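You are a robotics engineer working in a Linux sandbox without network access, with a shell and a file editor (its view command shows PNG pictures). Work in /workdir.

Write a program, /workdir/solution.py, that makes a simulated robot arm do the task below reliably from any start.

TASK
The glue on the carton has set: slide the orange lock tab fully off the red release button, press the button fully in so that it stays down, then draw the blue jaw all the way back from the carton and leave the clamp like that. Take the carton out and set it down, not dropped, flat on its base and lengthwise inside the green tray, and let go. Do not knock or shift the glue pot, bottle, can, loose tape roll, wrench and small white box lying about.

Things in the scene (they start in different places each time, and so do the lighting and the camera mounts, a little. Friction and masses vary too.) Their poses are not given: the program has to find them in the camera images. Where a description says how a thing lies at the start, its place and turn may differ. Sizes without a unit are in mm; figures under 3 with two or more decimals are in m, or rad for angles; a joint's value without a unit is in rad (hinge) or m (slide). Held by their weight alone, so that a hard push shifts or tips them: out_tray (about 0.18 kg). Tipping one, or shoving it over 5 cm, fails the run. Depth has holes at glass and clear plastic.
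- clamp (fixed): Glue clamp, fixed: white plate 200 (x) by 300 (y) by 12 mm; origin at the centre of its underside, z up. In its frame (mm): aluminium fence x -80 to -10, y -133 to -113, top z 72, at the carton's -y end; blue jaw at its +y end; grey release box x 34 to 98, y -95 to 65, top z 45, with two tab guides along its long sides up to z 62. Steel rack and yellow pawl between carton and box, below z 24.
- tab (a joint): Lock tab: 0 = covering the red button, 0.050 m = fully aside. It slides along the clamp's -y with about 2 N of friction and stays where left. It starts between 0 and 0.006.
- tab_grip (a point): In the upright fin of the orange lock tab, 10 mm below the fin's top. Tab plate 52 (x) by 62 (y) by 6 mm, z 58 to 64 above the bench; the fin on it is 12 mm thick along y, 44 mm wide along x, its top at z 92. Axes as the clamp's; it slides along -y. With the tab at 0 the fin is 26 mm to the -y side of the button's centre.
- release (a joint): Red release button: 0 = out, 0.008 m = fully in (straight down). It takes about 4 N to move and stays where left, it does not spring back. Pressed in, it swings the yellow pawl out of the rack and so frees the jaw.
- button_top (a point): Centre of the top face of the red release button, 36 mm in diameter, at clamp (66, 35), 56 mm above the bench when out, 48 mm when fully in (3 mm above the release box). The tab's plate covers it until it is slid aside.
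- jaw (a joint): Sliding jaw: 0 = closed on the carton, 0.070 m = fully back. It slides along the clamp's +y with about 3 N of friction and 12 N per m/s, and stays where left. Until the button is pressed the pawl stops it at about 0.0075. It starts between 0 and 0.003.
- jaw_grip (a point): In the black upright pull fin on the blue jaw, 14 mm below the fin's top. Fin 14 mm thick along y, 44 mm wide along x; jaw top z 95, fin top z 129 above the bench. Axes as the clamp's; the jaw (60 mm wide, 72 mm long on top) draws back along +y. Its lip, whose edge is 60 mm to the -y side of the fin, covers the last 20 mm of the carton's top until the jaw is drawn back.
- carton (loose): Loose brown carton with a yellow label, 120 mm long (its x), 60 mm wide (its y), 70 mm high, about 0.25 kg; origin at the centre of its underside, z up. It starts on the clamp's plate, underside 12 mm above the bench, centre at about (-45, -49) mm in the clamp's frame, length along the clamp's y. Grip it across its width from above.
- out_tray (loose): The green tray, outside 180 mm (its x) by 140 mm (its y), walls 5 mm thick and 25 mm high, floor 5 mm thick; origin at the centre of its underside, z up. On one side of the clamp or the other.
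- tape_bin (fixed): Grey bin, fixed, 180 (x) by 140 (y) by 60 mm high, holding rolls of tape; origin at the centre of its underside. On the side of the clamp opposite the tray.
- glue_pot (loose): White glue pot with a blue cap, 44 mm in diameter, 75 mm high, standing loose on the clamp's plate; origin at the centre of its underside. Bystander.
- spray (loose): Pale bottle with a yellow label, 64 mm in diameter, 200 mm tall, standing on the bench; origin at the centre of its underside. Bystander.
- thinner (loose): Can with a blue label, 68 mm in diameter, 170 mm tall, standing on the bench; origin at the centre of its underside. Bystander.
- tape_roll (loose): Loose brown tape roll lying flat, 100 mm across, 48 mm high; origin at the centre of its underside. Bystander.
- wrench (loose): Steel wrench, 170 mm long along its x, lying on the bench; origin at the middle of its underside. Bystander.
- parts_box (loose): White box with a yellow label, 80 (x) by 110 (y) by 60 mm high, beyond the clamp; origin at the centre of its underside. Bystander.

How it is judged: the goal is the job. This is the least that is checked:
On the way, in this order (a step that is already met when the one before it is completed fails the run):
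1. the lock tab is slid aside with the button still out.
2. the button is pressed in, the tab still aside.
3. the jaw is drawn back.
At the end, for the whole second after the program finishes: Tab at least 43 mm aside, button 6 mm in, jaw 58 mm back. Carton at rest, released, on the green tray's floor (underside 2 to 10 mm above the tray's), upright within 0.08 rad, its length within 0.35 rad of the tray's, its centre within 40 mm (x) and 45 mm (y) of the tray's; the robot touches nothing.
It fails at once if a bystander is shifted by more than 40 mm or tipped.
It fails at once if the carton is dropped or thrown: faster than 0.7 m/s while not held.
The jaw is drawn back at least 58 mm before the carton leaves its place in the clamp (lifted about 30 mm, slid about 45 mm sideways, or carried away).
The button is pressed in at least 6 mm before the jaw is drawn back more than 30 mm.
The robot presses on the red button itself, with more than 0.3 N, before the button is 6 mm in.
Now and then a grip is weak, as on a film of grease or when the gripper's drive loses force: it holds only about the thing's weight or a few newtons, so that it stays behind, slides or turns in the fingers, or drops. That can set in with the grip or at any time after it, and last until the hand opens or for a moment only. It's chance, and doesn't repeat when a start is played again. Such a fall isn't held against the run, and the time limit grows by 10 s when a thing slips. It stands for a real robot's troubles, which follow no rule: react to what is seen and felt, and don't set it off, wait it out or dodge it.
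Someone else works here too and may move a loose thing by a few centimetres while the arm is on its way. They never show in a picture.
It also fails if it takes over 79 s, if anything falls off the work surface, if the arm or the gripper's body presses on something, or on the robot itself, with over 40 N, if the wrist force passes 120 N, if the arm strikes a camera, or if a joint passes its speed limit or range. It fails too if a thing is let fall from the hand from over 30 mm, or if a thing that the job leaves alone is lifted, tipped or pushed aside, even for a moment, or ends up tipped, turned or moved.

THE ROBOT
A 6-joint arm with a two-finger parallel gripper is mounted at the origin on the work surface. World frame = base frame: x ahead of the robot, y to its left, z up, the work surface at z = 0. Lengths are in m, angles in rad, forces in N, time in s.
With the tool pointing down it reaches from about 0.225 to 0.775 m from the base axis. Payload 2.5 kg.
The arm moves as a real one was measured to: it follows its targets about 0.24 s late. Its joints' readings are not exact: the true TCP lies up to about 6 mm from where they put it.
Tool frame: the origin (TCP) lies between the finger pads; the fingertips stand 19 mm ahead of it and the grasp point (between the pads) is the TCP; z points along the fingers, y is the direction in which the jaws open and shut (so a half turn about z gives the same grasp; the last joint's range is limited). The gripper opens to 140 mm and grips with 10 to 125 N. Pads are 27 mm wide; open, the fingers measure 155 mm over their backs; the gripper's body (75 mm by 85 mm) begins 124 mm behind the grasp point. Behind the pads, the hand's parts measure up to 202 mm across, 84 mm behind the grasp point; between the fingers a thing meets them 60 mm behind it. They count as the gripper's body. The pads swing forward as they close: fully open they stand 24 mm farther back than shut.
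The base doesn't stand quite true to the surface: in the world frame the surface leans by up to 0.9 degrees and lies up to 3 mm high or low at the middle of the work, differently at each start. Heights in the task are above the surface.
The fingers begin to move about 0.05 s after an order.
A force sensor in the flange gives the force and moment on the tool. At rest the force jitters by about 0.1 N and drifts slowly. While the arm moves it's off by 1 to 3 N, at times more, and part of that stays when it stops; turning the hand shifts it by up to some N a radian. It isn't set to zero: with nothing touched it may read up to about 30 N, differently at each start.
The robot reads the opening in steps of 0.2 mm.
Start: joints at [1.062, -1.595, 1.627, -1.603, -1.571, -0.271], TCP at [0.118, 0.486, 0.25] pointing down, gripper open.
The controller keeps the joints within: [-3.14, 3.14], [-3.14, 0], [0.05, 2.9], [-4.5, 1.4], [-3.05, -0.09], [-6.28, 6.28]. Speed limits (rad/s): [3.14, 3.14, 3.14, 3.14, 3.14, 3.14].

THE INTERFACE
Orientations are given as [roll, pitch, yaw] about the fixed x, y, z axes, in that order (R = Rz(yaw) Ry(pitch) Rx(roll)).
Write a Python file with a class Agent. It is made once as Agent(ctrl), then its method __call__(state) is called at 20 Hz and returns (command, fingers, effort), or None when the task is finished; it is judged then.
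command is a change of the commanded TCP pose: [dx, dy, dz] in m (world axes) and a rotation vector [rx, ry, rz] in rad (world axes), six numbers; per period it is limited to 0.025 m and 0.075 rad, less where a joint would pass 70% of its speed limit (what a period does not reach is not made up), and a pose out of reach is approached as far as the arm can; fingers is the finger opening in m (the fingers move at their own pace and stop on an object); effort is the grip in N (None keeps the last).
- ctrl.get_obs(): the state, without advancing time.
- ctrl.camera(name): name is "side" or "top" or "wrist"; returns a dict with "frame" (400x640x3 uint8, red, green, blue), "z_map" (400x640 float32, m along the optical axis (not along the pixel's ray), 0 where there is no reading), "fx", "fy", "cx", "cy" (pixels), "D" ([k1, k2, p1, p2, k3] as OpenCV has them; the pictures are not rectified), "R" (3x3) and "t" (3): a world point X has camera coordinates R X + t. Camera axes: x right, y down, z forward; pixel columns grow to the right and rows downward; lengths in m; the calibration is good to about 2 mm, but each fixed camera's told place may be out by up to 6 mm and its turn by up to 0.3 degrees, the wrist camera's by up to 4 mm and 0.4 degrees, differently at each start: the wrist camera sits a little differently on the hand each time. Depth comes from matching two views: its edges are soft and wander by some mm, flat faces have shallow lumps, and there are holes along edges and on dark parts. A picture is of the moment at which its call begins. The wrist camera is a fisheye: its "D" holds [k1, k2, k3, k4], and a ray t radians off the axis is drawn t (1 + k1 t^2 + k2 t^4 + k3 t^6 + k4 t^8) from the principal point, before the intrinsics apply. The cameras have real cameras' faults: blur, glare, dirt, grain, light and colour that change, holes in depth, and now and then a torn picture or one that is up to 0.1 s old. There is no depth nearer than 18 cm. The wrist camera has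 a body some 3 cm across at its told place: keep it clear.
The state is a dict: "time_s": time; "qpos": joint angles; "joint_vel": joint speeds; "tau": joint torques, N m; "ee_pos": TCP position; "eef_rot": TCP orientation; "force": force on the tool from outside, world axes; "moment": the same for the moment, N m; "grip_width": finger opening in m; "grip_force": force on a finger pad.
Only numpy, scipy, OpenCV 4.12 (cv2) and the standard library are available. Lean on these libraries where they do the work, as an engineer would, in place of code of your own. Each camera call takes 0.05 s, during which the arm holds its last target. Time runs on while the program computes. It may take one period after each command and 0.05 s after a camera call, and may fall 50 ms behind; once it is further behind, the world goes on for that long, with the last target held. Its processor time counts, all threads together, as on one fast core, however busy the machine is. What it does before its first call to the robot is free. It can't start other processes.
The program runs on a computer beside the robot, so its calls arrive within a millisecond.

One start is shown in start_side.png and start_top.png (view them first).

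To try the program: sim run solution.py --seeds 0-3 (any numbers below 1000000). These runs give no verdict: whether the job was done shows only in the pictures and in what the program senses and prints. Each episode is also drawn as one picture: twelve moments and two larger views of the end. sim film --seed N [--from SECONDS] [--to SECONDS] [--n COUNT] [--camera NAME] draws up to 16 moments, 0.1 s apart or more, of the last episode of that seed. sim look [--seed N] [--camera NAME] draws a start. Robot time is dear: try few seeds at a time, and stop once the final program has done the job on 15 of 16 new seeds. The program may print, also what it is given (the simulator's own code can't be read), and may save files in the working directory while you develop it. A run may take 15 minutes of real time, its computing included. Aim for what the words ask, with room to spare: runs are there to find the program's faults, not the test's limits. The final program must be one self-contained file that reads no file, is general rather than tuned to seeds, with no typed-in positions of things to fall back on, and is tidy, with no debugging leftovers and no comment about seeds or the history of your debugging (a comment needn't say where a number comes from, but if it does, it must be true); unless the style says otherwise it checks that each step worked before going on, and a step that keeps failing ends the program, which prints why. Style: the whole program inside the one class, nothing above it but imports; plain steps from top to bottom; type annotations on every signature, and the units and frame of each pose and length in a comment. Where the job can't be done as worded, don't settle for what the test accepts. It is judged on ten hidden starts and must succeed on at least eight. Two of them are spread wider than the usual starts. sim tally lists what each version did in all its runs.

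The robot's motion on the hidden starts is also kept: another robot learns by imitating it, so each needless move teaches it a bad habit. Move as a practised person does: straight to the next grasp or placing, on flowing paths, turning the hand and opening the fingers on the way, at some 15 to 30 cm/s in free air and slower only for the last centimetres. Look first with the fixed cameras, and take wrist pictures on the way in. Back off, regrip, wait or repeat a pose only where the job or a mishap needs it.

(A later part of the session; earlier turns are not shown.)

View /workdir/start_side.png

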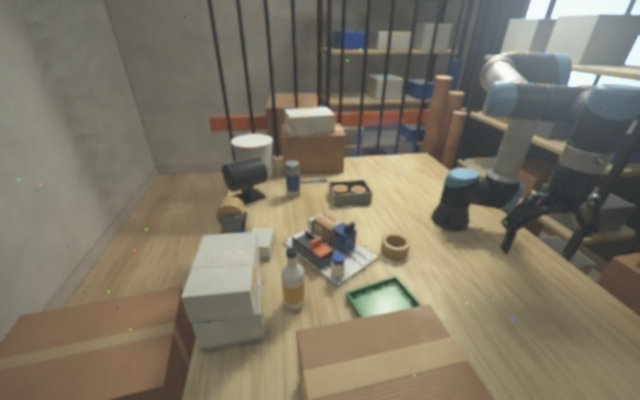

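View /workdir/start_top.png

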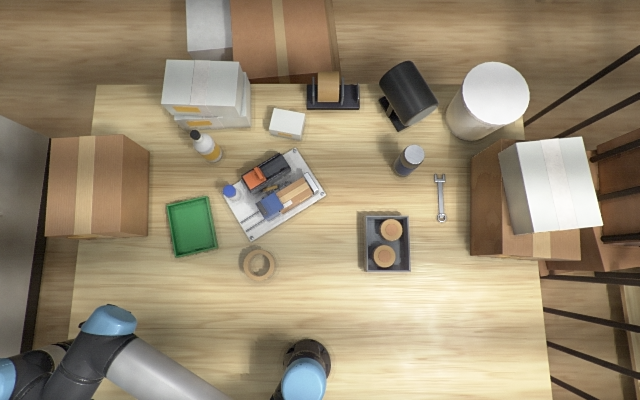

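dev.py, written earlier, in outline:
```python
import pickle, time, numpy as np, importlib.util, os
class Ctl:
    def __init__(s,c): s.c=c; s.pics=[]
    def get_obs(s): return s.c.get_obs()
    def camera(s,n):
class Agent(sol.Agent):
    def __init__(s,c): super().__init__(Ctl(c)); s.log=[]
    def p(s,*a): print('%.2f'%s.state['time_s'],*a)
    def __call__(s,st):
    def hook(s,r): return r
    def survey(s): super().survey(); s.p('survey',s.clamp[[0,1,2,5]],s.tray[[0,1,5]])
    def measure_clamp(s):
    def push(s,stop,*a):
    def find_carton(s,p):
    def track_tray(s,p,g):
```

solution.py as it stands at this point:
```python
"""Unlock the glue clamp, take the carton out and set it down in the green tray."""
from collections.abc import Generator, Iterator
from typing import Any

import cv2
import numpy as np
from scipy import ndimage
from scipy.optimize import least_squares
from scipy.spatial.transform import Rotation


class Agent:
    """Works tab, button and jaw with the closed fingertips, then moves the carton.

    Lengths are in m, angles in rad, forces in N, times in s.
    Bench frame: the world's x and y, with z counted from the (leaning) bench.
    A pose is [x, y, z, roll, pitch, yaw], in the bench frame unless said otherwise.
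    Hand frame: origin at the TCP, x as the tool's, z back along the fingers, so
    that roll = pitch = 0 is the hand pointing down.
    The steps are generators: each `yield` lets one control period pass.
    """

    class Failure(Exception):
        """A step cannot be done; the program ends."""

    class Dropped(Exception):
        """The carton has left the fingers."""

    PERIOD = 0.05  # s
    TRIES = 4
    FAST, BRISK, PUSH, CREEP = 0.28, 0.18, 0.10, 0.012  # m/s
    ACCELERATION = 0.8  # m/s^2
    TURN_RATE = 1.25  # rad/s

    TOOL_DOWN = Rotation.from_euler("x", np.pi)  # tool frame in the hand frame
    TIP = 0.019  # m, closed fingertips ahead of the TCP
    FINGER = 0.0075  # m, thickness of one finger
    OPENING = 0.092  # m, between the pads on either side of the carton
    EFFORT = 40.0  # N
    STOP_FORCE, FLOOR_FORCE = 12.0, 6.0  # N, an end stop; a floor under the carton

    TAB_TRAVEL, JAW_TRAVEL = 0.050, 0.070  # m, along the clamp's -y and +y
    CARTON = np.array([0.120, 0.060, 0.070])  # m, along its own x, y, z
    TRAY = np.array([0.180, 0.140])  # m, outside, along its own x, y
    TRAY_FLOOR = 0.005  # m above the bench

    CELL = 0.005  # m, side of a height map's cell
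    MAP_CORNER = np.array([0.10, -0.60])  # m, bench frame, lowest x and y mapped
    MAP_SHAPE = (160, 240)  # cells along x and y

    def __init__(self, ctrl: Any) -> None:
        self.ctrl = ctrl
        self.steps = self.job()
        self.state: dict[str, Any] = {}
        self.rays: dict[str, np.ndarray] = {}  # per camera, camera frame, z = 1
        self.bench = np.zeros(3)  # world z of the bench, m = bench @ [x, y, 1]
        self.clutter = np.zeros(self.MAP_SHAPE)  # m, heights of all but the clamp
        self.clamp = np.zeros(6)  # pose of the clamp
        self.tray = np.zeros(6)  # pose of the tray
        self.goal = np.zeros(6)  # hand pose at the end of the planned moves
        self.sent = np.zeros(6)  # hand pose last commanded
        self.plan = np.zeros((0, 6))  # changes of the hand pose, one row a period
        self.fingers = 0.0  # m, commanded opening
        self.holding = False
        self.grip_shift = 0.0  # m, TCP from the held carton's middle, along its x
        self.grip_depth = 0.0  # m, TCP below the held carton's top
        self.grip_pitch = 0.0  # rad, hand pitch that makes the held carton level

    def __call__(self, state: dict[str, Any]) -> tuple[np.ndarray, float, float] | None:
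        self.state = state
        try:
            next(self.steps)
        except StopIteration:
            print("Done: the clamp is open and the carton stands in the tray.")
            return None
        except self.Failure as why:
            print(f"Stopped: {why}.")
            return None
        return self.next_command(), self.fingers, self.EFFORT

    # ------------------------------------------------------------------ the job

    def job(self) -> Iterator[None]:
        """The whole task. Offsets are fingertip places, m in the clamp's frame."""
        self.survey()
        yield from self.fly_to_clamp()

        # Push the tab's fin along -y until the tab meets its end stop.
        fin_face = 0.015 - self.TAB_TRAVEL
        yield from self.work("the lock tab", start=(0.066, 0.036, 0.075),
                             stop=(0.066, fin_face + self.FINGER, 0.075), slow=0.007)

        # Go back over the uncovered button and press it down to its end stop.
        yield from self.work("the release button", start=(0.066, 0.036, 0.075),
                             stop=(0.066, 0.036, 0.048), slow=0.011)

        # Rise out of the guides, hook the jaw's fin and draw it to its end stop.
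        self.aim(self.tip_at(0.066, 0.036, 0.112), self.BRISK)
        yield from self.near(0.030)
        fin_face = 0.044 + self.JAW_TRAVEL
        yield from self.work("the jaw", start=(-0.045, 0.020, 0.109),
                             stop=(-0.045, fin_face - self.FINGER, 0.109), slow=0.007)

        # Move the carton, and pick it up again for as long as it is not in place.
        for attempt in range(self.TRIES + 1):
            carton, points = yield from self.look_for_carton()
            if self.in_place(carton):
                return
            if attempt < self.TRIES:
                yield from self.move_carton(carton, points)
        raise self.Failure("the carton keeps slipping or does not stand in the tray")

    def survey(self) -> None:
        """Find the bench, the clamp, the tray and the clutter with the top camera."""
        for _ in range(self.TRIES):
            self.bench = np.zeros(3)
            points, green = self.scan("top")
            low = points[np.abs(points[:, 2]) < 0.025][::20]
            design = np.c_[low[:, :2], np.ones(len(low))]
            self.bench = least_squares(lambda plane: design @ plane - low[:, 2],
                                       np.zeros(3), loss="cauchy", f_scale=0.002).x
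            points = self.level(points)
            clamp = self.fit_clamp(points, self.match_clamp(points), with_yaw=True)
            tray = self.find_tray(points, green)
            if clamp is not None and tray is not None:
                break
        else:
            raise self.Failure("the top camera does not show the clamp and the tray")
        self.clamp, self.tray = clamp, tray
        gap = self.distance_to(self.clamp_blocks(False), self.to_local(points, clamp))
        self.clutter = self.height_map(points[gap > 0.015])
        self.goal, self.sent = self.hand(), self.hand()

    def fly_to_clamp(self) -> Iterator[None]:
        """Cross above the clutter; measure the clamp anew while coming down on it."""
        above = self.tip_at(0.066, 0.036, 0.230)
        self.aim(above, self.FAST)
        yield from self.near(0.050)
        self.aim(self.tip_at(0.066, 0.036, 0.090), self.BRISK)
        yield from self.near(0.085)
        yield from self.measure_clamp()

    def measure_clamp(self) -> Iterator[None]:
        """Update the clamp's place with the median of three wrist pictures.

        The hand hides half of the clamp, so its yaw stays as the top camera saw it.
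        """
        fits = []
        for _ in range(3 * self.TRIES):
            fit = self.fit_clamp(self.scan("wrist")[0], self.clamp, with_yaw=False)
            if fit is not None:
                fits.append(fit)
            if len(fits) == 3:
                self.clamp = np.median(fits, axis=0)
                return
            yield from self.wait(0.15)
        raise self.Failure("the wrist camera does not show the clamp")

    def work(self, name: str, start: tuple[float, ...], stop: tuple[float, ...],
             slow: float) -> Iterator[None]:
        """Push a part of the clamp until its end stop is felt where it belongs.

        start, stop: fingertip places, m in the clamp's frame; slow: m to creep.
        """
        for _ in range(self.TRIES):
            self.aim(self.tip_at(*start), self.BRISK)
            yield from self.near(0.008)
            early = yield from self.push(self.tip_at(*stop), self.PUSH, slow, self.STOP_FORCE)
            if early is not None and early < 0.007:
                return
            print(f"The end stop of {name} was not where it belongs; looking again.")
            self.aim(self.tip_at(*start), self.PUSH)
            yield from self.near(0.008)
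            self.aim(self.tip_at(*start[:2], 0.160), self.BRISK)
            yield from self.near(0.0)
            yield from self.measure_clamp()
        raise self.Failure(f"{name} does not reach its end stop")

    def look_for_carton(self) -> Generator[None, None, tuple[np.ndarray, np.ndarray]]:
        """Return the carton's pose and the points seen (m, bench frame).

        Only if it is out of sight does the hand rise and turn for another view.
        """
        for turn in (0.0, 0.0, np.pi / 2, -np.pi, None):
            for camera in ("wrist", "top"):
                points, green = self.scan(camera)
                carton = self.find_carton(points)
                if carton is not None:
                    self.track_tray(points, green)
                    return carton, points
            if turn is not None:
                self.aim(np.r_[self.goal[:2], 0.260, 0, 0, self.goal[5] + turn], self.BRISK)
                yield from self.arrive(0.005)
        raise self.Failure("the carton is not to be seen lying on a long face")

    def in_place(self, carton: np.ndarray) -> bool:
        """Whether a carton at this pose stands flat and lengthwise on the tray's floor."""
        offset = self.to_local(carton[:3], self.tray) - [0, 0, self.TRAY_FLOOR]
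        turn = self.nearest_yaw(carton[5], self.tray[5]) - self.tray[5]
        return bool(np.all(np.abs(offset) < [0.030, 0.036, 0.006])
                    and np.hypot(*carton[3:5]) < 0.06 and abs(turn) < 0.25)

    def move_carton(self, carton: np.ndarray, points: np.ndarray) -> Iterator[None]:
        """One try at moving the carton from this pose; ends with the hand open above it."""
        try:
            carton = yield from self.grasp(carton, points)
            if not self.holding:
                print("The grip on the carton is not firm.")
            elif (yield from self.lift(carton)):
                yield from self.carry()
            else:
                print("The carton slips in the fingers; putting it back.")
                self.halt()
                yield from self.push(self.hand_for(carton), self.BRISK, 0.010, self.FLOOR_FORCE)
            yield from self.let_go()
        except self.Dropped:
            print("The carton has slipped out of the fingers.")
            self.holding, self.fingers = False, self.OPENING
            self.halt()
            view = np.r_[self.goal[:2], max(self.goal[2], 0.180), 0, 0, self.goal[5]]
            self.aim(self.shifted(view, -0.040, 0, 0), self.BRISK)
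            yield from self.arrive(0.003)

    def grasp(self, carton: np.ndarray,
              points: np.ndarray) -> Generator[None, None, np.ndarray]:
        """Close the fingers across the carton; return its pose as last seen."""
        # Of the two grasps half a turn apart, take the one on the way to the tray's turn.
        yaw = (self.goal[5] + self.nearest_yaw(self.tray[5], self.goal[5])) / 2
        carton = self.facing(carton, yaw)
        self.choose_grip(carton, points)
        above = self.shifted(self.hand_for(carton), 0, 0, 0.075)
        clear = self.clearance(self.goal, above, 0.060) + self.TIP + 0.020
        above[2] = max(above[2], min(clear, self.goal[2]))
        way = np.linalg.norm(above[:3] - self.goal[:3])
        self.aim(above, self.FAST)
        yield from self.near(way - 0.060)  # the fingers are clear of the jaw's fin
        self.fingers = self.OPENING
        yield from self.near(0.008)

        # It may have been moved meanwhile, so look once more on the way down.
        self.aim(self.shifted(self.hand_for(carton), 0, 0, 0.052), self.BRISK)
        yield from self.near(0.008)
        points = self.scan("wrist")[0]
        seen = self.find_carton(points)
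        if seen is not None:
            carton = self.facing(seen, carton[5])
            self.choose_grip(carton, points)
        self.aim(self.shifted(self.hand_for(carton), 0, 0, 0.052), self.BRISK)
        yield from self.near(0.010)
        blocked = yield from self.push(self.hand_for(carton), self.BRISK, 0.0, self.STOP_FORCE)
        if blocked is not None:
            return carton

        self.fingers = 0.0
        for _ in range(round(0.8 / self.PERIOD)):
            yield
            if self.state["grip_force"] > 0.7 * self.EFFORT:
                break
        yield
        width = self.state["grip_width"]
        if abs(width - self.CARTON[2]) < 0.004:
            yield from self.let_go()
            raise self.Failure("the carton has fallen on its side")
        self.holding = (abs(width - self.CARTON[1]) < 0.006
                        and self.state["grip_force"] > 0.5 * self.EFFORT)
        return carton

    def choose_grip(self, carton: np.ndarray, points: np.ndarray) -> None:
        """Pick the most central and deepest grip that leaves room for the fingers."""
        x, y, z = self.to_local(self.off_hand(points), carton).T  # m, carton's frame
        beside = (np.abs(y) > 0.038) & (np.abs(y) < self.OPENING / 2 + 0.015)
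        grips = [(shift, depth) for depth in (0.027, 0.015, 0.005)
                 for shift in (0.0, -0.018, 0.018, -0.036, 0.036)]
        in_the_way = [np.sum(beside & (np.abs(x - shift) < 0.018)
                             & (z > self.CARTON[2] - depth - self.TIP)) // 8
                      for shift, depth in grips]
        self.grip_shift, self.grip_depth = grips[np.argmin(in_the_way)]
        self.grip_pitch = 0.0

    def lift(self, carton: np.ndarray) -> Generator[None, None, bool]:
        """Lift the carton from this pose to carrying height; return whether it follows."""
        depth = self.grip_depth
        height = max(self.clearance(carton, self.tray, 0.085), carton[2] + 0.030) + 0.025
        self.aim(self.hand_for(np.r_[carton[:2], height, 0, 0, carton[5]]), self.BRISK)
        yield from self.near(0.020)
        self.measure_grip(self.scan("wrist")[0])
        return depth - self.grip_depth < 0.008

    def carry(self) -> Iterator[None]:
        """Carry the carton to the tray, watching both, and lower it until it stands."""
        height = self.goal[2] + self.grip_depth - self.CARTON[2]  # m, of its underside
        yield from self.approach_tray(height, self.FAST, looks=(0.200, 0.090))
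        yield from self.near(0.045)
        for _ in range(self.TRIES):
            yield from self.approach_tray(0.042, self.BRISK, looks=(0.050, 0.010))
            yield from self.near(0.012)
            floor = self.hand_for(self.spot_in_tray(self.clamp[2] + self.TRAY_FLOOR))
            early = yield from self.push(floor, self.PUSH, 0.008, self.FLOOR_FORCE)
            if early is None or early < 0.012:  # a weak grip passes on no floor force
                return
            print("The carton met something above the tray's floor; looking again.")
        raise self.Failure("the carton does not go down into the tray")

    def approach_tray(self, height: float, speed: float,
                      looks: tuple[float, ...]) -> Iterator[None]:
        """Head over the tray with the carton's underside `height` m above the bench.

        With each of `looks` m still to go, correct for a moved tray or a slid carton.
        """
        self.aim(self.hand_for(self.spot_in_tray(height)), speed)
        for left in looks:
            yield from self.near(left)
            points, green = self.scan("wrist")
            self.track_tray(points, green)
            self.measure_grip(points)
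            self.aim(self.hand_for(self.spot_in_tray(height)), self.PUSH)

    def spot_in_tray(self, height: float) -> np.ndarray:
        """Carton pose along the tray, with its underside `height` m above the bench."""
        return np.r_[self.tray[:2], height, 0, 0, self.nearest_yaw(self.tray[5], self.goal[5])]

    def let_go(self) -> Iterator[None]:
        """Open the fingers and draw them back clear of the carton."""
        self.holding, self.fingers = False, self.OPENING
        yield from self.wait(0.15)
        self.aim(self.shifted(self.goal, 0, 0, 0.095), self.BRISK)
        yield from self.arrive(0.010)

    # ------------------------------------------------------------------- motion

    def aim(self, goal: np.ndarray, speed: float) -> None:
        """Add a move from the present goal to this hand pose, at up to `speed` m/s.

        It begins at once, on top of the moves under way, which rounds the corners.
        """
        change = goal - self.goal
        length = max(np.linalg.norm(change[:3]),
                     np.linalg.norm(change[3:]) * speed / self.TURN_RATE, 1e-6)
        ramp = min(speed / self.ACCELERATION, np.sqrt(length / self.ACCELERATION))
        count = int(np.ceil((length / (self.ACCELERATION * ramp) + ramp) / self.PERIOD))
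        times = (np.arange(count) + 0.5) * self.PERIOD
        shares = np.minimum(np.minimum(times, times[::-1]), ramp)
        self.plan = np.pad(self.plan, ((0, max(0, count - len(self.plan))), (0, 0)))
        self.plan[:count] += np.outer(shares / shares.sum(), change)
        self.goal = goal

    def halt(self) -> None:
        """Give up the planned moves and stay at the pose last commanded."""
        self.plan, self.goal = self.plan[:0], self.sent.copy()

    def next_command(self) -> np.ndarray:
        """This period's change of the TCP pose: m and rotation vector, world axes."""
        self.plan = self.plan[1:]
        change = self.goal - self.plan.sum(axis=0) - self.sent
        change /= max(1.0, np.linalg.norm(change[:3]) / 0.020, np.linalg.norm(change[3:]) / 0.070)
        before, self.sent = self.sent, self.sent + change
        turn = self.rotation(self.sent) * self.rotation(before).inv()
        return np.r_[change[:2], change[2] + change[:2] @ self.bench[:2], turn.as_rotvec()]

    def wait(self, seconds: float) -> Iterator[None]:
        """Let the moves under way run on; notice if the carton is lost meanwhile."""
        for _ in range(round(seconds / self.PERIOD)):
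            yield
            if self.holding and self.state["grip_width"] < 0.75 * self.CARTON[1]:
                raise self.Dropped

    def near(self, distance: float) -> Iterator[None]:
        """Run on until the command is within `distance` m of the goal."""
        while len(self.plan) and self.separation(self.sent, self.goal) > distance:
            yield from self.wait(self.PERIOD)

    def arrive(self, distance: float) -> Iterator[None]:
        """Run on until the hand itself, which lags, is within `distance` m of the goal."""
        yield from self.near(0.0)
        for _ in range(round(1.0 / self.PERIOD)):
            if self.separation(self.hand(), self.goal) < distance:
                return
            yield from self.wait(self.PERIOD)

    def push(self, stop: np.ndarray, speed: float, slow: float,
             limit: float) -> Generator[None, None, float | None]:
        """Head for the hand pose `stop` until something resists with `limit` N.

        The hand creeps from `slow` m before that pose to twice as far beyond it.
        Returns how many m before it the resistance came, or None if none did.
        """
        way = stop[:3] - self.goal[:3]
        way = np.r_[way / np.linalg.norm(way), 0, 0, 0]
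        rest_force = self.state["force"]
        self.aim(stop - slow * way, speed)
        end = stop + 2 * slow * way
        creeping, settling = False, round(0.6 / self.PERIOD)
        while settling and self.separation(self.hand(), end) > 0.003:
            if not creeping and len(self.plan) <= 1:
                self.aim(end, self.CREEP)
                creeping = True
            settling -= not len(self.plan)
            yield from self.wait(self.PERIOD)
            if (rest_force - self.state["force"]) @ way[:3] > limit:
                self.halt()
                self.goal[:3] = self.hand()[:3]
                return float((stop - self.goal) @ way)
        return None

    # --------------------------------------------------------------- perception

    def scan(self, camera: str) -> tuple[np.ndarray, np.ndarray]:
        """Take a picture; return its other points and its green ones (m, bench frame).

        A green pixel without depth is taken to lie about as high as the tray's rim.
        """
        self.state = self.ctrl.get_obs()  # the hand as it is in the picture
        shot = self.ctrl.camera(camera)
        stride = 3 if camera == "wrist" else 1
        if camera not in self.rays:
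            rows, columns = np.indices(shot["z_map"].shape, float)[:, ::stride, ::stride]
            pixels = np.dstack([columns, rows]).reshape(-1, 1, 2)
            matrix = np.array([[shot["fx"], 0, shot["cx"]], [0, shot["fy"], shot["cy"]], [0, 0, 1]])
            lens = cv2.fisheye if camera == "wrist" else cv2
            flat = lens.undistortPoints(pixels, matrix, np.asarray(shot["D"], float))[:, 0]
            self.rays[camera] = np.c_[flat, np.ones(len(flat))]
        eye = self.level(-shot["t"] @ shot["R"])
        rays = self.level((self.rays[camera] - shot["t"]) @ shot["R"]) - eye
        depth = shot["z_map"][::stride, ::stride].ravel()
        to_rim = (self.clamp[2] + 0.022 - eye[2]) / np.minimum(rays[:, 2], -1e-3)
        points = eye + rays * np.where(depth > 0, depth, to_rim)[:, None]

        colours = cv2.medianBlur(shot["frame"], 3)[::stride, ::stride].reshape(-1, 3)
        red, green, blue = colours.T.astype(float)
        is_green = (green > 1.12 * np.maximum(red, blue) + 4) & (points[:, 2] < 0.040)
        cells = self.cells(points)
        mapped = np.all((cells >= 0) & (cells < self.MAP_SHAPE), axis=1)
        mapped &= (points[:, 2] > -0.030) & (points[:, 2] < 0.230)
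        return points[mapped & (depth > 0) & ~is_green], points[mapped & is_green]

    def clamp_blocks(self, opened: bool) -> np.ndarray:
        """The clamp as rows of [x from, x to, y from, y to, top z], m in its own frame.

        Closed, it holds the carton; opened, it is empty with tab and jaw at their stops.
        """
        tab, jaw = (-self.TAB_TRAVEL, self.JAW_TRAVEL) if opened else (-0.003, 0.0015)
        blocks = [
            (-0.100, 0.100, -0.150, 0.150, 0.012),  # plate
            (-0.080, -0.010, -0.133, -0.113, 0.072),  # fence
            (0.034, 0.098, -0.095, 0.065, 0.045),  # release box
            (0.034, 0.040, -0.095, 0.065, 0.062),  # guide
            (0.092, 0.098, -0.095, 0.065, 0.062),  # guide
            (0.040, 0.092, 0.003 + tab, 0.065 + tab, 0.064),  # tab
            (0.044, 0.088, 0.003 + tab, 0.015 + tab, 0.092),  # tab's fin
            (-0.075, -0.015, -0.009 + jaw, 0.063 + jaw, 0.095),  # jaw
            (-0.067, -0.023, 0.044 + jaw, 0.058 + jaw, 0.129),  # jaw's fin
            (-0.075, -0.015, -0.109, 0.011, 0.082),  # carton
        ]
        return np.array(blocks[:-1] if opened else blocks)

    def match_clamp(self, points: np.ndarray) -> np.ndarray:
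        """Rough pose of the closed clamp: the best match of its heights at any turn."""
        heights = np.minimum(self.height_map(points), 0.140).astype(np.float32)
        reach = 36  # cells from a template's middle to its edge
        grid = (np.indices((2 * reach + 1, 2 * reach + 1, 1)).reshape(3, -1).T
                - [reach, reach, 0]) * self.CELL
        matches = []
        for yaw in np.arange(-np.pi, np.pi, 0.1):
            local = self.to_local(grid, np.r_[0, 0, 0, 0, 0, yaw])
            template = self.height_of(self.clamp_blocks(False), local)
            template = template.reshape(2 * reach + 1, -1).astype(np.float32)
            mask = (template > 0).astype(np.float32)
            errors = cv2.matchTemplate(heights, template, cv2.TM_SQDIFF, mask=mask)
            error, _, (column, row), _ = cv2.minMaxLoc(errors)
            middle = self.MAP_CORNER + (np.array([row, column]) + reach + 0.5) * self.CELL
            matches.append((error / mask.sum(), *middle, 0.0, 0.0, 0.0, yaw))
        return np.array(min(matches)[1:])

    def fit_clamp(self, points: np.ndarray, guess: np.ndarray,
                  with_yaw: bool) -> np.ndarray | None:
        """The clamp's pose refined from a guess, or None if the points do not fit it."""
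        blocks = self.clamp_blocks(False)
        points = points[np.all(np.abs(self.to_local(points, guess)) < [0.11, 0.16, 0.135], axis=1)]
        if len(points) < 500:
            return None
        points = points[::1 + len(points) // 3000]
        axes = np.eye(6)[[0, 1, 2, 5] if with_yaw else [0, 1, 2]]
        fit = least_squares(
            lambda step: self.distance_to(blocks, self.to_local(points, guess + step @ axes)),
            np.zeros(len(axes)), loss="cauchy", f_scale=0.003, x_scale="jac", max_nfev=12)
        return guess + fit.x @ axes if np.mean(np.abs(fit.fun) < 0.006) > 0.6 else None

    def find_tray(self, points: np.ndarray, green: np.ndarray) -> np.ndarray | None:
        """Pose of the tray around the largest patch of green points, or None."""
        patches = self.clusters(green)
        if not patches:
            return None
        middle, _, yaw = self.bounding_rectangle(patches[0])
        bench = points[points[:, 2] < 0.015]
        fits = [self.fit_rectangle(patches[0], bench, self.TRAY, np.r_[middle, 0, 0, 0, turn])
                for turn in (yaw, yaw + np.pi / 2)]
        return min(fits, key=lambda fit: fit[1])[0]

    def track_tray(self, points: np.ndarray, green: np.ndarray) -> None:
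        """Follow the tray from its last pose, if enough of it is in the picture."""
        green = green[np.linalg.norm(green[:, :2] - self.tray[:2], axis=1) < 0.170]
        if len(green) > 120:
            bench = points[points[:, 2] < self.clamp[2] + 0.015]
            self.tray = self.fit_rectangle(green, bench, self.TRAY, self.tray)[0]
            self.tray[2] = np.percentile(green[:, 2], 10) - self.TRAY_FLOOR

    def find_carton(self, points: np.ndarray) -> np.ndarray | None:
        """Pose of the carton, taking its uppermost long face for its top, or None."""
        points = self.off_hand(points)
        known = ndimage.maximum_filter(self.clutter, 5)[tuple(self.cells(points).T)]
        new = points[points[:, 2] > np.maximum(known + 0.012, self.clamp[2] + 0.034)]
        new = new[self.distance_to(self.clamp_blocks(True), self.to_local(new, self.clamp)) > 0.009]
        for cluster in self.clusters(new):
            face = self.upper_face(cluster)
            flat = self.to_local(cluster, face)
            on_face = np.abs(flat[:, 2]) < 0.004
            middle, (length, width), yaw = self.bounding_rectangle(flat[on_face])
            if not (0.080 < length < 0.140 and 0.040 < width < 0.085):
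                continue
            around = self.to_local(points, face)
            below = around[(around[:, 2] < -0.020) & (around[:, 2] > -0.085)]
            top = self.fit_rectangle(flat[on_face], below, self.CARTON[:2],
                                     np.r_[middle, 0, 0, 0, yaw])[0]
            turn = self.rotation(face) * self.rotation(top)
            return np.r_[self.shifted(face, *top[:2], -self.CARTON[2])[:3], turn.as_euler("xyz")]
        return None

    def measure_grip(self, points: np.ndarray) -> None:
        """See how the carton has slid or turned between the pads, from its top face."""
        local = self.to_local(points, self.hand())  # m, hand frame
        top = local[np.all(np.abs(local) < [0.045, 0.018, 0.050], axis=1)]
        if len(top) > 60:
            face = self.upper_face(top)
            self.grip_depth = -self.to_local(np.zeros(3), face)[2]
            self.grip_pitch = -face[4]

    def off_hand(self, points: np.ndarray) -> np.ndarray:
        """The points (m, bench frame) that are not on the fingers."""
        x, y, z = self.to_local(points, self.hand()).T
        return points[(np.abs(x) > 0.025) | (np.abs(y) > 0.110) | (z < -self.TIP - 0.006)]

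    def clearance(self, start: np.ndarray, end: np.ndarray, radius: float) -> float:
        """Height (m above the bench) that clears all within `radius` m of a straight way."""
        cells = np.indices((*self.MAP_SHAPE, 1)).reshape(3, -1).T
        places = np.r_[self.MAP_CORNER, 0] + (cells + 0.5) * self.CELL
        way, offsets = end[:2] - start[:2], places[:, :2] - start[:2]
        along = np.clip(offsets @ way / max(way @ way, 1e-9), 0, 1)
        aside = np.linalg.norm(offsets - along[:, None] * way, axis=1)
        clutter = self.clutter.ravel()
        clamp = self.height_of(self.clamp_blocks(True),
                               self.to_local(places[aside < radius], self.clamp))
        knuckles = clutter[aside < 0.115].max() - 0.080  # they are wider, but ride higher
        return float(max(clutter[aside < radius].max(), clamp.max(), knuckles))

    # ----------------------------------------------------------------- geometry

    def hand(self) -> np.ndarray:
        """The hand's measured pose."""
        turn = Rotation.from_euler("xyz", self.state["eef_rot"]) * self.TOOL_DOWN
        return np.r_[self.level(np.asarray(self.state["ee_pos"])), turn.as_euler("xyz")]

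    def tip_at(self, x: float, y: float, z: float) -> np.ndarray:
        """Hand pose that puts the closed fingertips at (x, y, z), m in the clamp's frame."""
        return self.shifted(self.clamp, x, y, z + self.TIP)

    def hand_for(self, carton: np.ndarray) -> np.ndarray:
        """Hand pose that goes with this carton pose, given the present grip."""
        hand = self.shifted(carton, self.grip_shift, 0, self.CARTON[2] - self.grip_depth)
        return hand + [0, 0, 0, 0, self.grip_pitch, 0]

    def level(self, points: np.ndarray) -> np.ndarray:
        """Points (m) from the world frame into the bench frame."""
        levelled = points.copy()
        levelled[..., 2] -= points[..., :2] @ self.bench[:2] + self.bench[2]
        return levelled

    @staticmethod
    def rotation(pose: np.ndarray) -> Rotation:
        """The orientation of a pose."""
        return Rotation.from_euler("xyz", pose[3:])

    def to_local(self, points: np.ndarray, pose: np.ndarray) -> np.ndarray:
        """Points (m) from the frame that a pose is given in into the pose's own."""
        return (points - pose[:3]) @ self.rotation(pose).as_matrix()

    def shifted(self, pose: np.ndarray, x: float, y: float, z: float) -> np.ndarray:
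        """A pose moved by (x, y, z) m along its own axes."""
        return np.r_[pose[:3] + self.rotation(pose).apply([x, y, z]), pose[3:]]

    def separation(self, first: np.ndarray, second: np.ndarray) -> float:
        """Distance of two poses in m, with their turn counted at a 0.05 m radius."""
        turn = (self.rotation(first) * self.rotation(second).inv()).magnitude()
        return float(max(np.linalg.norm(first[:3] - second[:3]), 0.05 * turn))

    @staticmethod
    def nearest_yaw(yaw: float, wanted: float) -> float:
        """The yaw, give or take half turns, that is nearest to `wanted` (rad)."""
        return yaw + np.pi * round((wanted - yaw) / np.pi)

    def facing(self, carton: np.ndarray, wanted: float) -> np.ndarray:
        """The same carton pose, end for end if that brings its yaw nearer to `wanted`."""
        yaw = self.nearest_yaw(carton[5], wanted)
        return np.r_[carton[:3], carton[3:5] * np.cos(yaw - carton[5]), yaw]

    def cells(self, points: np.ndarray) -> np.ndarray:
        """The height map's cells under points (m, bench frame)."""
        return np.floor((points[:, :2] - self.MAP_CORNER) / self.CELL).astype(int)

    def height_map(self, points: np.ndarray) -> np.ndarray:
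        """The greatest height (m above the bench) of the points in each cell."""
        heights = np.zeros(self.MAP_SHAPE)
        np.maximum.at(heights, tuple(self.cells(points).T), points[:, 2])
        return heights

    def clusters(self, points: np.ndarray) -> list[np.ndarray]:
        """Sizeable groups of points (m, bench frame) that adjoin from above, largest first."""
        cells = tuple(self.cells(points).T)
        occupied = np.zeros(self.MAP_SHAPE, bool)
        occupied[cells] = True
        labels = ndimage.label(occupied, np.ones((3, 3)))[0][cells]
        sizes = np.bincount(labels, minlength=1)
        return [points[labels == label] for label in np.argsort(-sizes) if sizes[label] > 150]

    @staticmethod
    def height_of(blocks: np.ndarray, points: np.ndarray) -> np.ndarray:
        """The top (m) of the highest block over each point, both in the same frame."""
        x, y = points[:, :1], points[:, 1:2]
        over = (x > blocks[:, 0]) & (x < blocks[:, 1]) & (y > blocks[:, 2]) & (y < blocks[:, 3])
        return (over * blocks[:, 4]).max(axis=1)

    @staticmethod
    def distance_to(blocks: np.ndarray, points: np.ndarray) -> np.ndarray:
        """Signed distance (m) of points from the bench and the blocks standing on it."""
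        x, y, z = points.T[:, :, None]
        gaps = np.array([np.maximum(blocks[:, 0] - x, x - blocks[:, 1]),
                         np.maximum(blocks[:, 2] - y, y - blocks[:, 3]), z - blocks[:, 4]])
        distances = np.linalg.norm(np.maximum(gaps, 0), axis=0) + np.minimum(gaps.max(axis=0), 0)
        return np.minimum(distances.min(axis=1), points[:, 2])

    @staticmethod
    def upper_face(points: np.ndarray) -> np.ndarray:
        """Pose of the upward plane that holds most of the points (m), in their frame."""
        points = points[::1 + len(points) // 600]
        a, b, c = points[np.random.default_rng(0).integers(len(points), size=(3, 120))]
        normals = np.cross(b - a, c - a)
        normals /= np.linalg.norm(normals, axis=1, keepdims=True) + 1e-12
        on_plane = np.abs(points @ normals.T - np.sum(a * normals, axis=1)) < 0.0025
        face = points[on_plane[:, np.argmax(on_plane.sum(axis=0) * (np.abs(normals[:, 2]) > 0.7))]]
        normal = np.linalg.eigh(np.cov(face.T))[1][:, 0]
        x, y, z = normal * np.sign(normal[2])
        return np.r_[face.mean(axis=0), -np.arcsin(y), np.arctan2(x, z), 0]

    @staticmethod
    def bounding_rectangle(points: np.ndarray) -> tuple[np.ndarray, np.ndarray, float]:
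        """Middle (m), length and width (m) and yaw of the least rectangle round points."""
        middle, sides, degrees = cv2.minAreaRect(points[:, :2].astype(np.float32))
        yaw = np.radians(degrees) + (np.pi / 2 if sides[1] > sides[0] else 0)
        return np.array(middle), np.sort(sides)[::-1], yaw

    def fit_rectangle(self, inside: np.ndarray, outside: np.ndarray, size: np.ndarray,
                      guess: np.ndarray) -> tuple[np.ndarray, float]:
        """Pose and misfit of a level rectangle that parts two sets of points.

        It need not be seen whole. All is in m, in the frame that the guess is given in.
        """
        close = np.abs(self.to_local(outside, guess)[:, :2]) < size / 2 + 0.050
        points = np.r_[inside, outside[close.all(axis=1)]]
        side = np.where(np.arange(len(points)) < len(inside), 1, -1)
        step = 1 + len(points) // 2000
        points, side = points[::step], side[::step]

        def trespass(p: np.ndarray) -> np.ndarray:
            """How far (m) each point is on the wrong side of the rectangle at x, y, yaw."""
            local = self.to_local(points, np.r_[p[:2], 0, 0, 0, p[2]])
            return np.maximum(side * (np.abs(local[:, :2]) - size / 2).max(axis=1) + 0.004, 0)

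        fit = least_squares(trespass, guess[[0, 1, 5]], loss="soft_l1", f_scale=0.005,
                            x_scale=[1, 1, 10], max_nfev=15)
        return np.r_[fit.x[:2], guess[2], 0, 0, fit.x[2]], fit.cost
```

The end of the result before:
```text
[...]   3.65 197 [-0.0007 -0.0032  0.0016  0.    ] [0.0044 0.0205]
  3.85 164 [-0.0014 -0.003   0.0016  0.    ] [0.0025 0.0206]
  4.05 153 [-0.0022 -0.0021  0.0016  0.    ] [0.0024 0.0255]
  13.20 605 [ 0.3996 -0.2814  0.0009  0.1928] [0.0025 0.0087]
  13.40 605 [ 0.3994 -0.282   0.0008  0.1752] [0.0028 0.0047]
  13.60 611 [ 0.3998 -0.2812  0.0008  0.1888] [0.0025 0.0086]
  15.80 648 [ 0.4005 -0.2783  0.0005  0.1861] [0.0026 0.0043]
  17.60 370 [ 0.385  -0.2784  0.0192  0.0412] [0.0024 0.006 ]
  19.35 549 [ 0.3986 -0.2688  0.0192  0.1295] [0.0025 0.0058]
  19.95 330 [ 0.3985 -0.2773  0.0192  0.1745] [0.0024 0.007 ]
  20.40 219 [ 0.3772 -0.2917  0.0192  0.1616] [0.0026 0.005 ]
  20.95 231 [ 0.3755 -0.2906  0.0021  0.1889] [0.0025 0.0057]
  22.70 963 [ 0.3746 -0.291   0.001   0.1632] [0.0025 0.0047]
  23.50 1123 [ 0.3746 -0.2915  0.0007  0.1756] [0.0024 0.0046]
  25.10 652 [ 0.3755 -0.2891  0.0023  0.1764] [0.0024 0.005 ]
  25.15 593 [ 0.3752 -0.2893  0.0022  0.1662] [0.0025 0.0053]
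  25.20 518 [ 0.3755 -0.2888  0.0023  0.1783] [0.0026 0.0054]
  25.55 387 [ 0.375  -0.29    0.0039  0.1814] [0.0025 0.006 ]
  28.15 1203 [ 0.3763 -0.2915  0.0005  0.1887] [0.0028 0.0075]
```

```bash
cd /workdir; python3 - <<'E'
s=open('solution.py').read()
i=s.index("        green = green[np.linalg.norm(green[:, :2] - self.tray"); j=s.index("    def find_carton")
s=s[:i]+'''        green, points = (seen[np.linalg.norm(seen[:, :2] - self.tray[:2], axis=1) < 0.180]
                         for seen in (green, points))
        bench = points[points[:, 2] < self.clamp[2] + 0.015]
        if len(bench) > 120:
            self.tray[2] = np.median(bench[:, 2])
        if len(green) > 120:
            self.tray = self.fit_rectangle(green, bench, self.TRAY, self.tray)[0]

'''+s[j:]
open('solution.py','w').write(s)
E
cat > drop.py <<'E'
import sys; sys.path.insert(0,'/workdir')
import dev, numpy as np
class Agent(dev.Agent):
    n=0; when=None
    def hook(s,r):
        if r is None: return r
        if s.when is None: s.when=int(np.random.default_rng(int(s.clamp[0]*1e6)).uniform(14,48)); print('drop at step',s.when)
        if s.holding or s.n>=s.when: s.n+=1
        if s.when<=s.n<s.when+3: return r[0],0.075,r[2]
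        return r
E
rm data/r_*; sim run drop.py --seeds 9-14 2>&1 | cut -c1-200 | grep -v dtray
```

```text
seed 9: ran (27.88 s, 0.28 s of it while the program computed)
  peaks (forces smoothed over 0.04 s; joint_speed as a share of its limit): {'wrist_N': 23.72, 'joint_speed': 0.45}; upsets: ['out_tray was moved 22 mm at 23.2 s']
  printed:
    0.00 survey [ 0.633 -0.069  0.001 -0.127] [ 0.399 -0.275  0.168]
    drop at step 23
    4.03 clamp d [-0.001 -0.004  0.002  0.   ]
    5.73 push 0.0024 [0.001 0.002 0.   ]
    7.73 push -0.0002 [ 0. -0. -0.]
    11.18 push -0.0058 [0.001 0.006 0.   ]
    11.18 carton [ 0.58  -0.115  0.015 -0.008  0.005  1.46 ] ('clamp', array([-0.045, -0.049,  0.012]), 'tray', array([0.206, 0.127, 0.015]))
    12.93 carton [ 0.581 -0.113  0.014 -0.002  0.002  1.472] ('clamp', array([-0.045, -0.046,  0.012]), 'tray', array([0.208, 0.13 , 0.012]))
    13.83 push None [-0.     0.     0.002]
    14.08 grip 0.0 0.027 0.058996 42.73848116397858
    14.58 lift False 0.140 grip -0.0022 0.001
    The carton slips in the fingers; putting it back.
    The carton has slipped out of the fingers.
    15.68 carton [ 0.582 -0.111  0.014 -0.    -0.001  1.483] ('clamp', array([-0.044, -0.045,  0.011]), 'tray', array([0.209, 0.131, 0.012]))
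    16.53 carton [ 0.582 -0.112  0.014 -0.004  0.     1.464] ('clamp', array([-0.044, -0.046,  0.012]), 'tray', array([0.218, 0.122, 0.013]))
    17.43 push None [-0.     0.     0.002]
    17.68 grip 0.0 0.027 0.058996 42.312063574790955
    18.18 lift True 0.140 grip 0.0264 0.003
    The carton has slipped out of the fingers.
    19.43 carton [ 0.59  -0.113  0.014 -0.006  0.002  1.619] ('clamp', array([-0.036, -0.045,  0.012]), 'tray', array([0.225, 0.12 , 0.013]))
    20.33 carton [ 0.592 -0.113  0.014  0.     0.002  1.637] ('clamp', array([-0.034, -0.046,  0.012]), 'tray', array([0.222, 0.128, 0.013]))
    21.23 push None [-0.     0.     0.002]
    21.48 grip 0.0 0.027 0.058996 42.44425892829895
    22.08 lift True 0.160 grip 0.0265 0.003
    25.43 push -0.0003 [ 0. -0. -0.]
    26.53 carton [ 0.378 -0.291  0.006 -0.004 -0.005  0.186] ('clamp', array([-0.224, -0.25 ,  0.004]), 'tray', array([ 0.002, -0.001,  0.005]))
    Done: the clamp is open and the carton stands in the tray.
    26.53 end /workdir/data/r_15009_19591.pkl
seed 10: ran (27.84 s, 0.39 s of it while the program computed)
  peaks (forces smoothed over 0.04 s; joint_speed as a share of its limit): {'wrist_N': 26.29, 'joint_speed': 0.51}
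  printed:
    0.00 survey [ 0.562  0.077 -0.     0.242] [0.402 0.413 3.008]
    drop at step 43
    3.44 clamp d [-0.001  0.003  0.     0.   ]
    5.64 push -0.0038 [ 0.001 -0.004  0.   ]
    7.44 push 0.002 [ 0.    -0.     0.002]
    10.14 push 0.0033 [ 0.001 -0.003  0.   ]
    10.14 carton [ 0.528  0.017  0.012 -0.003  0.005  1.85 ] ('clamp', array([-0.048, -0.053,  0.012]), 'tray', array([-0.178,  0.376,  0.012]))
    11.84 carton [ 0.533  0.019  0.012 -0.007  0.011  1.858] ('clamp', array([-0.042, -0.052,  0.012]), 'tray', array([-0.186,  0.378,  0.014]))
    12.74 push None [-0.     0.     0.002]
    12.99 grip 0.0 0.027 0.059168000000000005 41.68878614902496
    13.84 lift True 0.197 grip 0.0262 0.001
    The carton has slipped out of the fingers.
    16.34 carton [ 0.416  0.233 -0.001 -0.01  -0.005  0.811] ('clamp', array([-0.104,  0.183, -0.001]), 'tray', array([-0.037,  0.178, -0.   ]))
    17.59 carton [ 0.41   0.232 -0.001 -0.01   0.002  0.808] ('clamp', array([-0.11 ,  0.183, -0.001]), 'tray', array([-0.03 ,  0.196, -0.   ]))
    18.19 push 0.0211 [0.002 0.    0.021]
    The grip on the carton is not firm.
    19.29 carton [ 0.411  0.231 -0.001 -0.011 -0.     0.825] ('clamp', array([-0.11 ,  0.183, -0.001]), 'tray', array([-0.03 ,  0.196, -0.   ]))
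    20.09 carton [ 0.411  0.231 -0.001 -0.008  0.001  0.826] ('clamp', array([-0.11 ,  0.182, -0.002]), 'tray', array([-0.034,  0.191,  0.001]))
    20.99 push None [-0.     0.     0.002]
    21.24 grip 0.0 0.027 0.059168000000000005 41.757330894470215
    22.14 lift True 0.197 grip 0.0262 0.001
    25.34 push -0.0016 [-0.    -0.    -0.002]
    26.44 carton [ 0.402  0.433  0.003 -0.002  0.006  3.044] ('clamp', array([-0.07 ,  0.381,  0.003]), 'tray', array([-0.002, -0.004,  0.004]))
    Done: the clamp is open and the carton stands in the tray.
    26.44 end /workdir/data/r_15010_19581.pkl
seed 11: stopped at 16.37 s: the force at the wrist passed 120 N (16.37 s, 0.34 s of it while the program computed)
  peaks (forces smoothed over 0.04 s; joint_speed as a share of its limit): {'wrist_N': 122.98, 'joint_speed': 0.46}
  printed:
    0.00 survey [ 0.578 -0.044 -0.    -0.624] [0.375 0.252 0.176]
    drop at step 43
    3.99 clamp d [0.005 0.    0.003 0.   ]
    5.74 push 0.0015 [0.001 0.001 0.   ]
    7.64 push 0.0007 [ 0.    -0.     0.001]
    10.69 push -0.0014 [0.001 0.001 0.   ]
    10.69 carton [ 0.513 -0.058  0.015  0.001  0.005  0.977] ('clamp', array([-0.048, -0.052,  0.012]), 'tray', array([ 0.082, -0.33 ,  0.015]))
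    12.44 carton [ 0.516 -0.061  0.014 -0.011  0.     0.972] ('clamp', array([-0.044, -0.053,  0.011]), 'tray', array([ 0.084, -0.333,  0.014]))
    13.34 push None [-0.     0.     0.002]
    13.59 grip 0.0 0.027 0.059168000000000005 42.892005443573
    14.09 lift True 0.140 grip 0.0261 0.003
    The carton has slipped out of the fingers.
seed 12: ran (21.17 s, 0.32 s of it while the program computed)
  peaks (forces smoothed over 0.04 s; joint_speed as a share of its limit): {'wrist_N': 16.81, 'joint_speed': 0.45}
  printed:
    0.00 survey [ 0.642  0.104 -0.001  0.131] [ 0.541 -0.246  0.238]
    drop at step 31
    3.67 clamp d [ 0.004 -0.     0.01   0.   ]
    5.57 push 0.0001 [0. 0. 0.]
    7.62 push -0.0011 [ 0.    -0.    -0.001]
    10.72 push -0.0017 [0.    0.002 0.   ]
    10.72 carton [0.607 0.048 0.022 0.004 0.003 1.714] ('clamp', array([-0.046, -0.05 ,  0.012]), 'tray', array([0.134, 0.271, 0.022]))
    12.47 carton [0.604 0.048 0.022 0.006 0.009 1.717] ('clamp', array([-0.049, -0.05 ,  0.012]), 'tray', array([0.13 , 0.27 , 0.012]))
    13.37 push None [0.    0.    0.002]
    13.62 grip 0.0 0.027 0.058996 44.124189019203186
    14.07 lift True 0.140 grip 0.0261 0.003
    The carton has slipped out of the fingers.
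    16.47 carton [ 0.512 -0.076  0.005 -0.006 -0.1    0.403] ('clamp', array([-0.157, -0.161, -0.004]), 'tray', array([-0.002,  0.168, -0.006]))
    17.62 carton [ 0.512 -0.075  0.006 -0.006 -0.099  0.4  ] ('clamp', array([-0.157, -0.159, -0.004]), 'tray', array([ 0.012,  0.176, -0.005]))
    18.52 push None [-0.    -0.     0.002]
    Stopped: the carton has fallen on its side.
    19.87 end /workdir/data/r_15013_19569.pkl
seed 13: ran (22.47 s, 0.37 s of it while the program computed)
  peaks (forces smoothed over 0.04 s; joint_speed as a share of its limit): {'wrist_N': 28.52, 'joint_speed': 0.47}; upsets: ['out_tray was moved 32 mm at 15.2 s']
  printed:
    0.00 survey [ 0.555  0.037 -0.    -0.042] [ 0.361 -0.357  3.103]
    drop at step 19
    3.62 clamp d [-0.005 -0.007 -0.001  0.   ]
    5.32 push 0.002 [0.    0.002 0.   ]
    7.47 push -0.0021 [ 0.    -0.    -0.002]
    10.87 push -0.0053 [0.001 0.005 0.   ]
    10.87 carton [ 0.498 -0.017  0.012 -0.001  0.005  1.513] ('clamp', array([-0.05 , -0.049,  0.013]), 'tray', array([-0.124, -0.345,  0.012]))
    12.57 carton [ 0.499 -0.014  0.011  0.003  0.005  1.514] ('clamp', array([-0.049, -0.047,  0.012]), 'tray', array([-0.127, -0.352,  0.009]))
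    13.47 push None [ 0.    -0.     0.002]
    13.72 grip 0.0 0.027 0.058996 42.10282266139984
    14.27 lift True 0.140 grip 0.0263 0.002
    The carton has slipped out of the fingers.
    17.87 carton [ 0.424 -0.351 -0.01   0.016  0.002  2.734] ('clamp', array([-0.109, -0.386, -0.009]), 'tray', array([-0.013, -0.079, -0.009]))
    18.92 carton [ 0.425 -0.35  -0.01   0.016  0.002  2.744] ('clamp', array([-0.108, -0.385, -0.009]), 'tray', array([-0.056, -0.135, -0.011]))
    19.82 push None [-0.     0.     0.002]
    Stopped: the carton has fallen on its side.
    21.17 end /workdir/data/r_16823_19593.pkl
seed 14: stopped at 18.18 s: the force at the wrist passed 120 N (18.18 s, 0.37 s of it while the program computed)
  peaks (forces smoothed over 0.04 s; joint_speed as a share of its limit): {'wrist_N': 121.05, 'joint_speed': 0.47}
  printed:
    0.00 survey [ 0.491 -0.069  0.001 -0.19 ] [0.39  0.439 0.009]
    drop at step 33
    3.77 clamp d [ 0.004 -0.004  0.001  0.   ]
    5.77 push -0.0013 [-0.    -0.001  0.   ]
    7.72 push -0.0 [ 0. -0. -0.]
    10.77 push -0.0013 [0.001 0.001 0.   ]
    10.77 carton [ 0.44  -0.116  0.014 -0.002 -0.001  1.405] ('clamp', array([-0.046, -0.052,  0.012]), 'tray', array([ 0.045, -0.555,  0.014]))
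    12.52 carton [ 0.441 -0.116  0.013  0.001  0.004  1.401] ('clamp', array([-0.045, -0.053,  0.011]), 'tray', array([ 0.026, -0.549,  0.012]))
    13.42 push None [0.    0.    0.002]
    13.67 grip 0.0 0.027 0.058996 42.43165612220764
    14.52 lift True 0.197 grip 0.0262 0.001
    17.62 push 0.0614 [0.001 0.003 0.061]
    The carton met something above the tray's floor; looking again.
seed 9 drawn, picture: /workdir/pics/film_23_9.png
seed 10 drawn, picture: /workdir/pics/film_23_10.png
seed 11 drawn, picture: /workdir/pics/film_23_11.png
seed 12 drawn, picture: /workdir/pics/film_23_12.png
seed 13 drawn, picture: /workdir/pics/film_23_13.png
seed 14 drawn, picture: /workdir/pics/film_23_14.png
6 run
```

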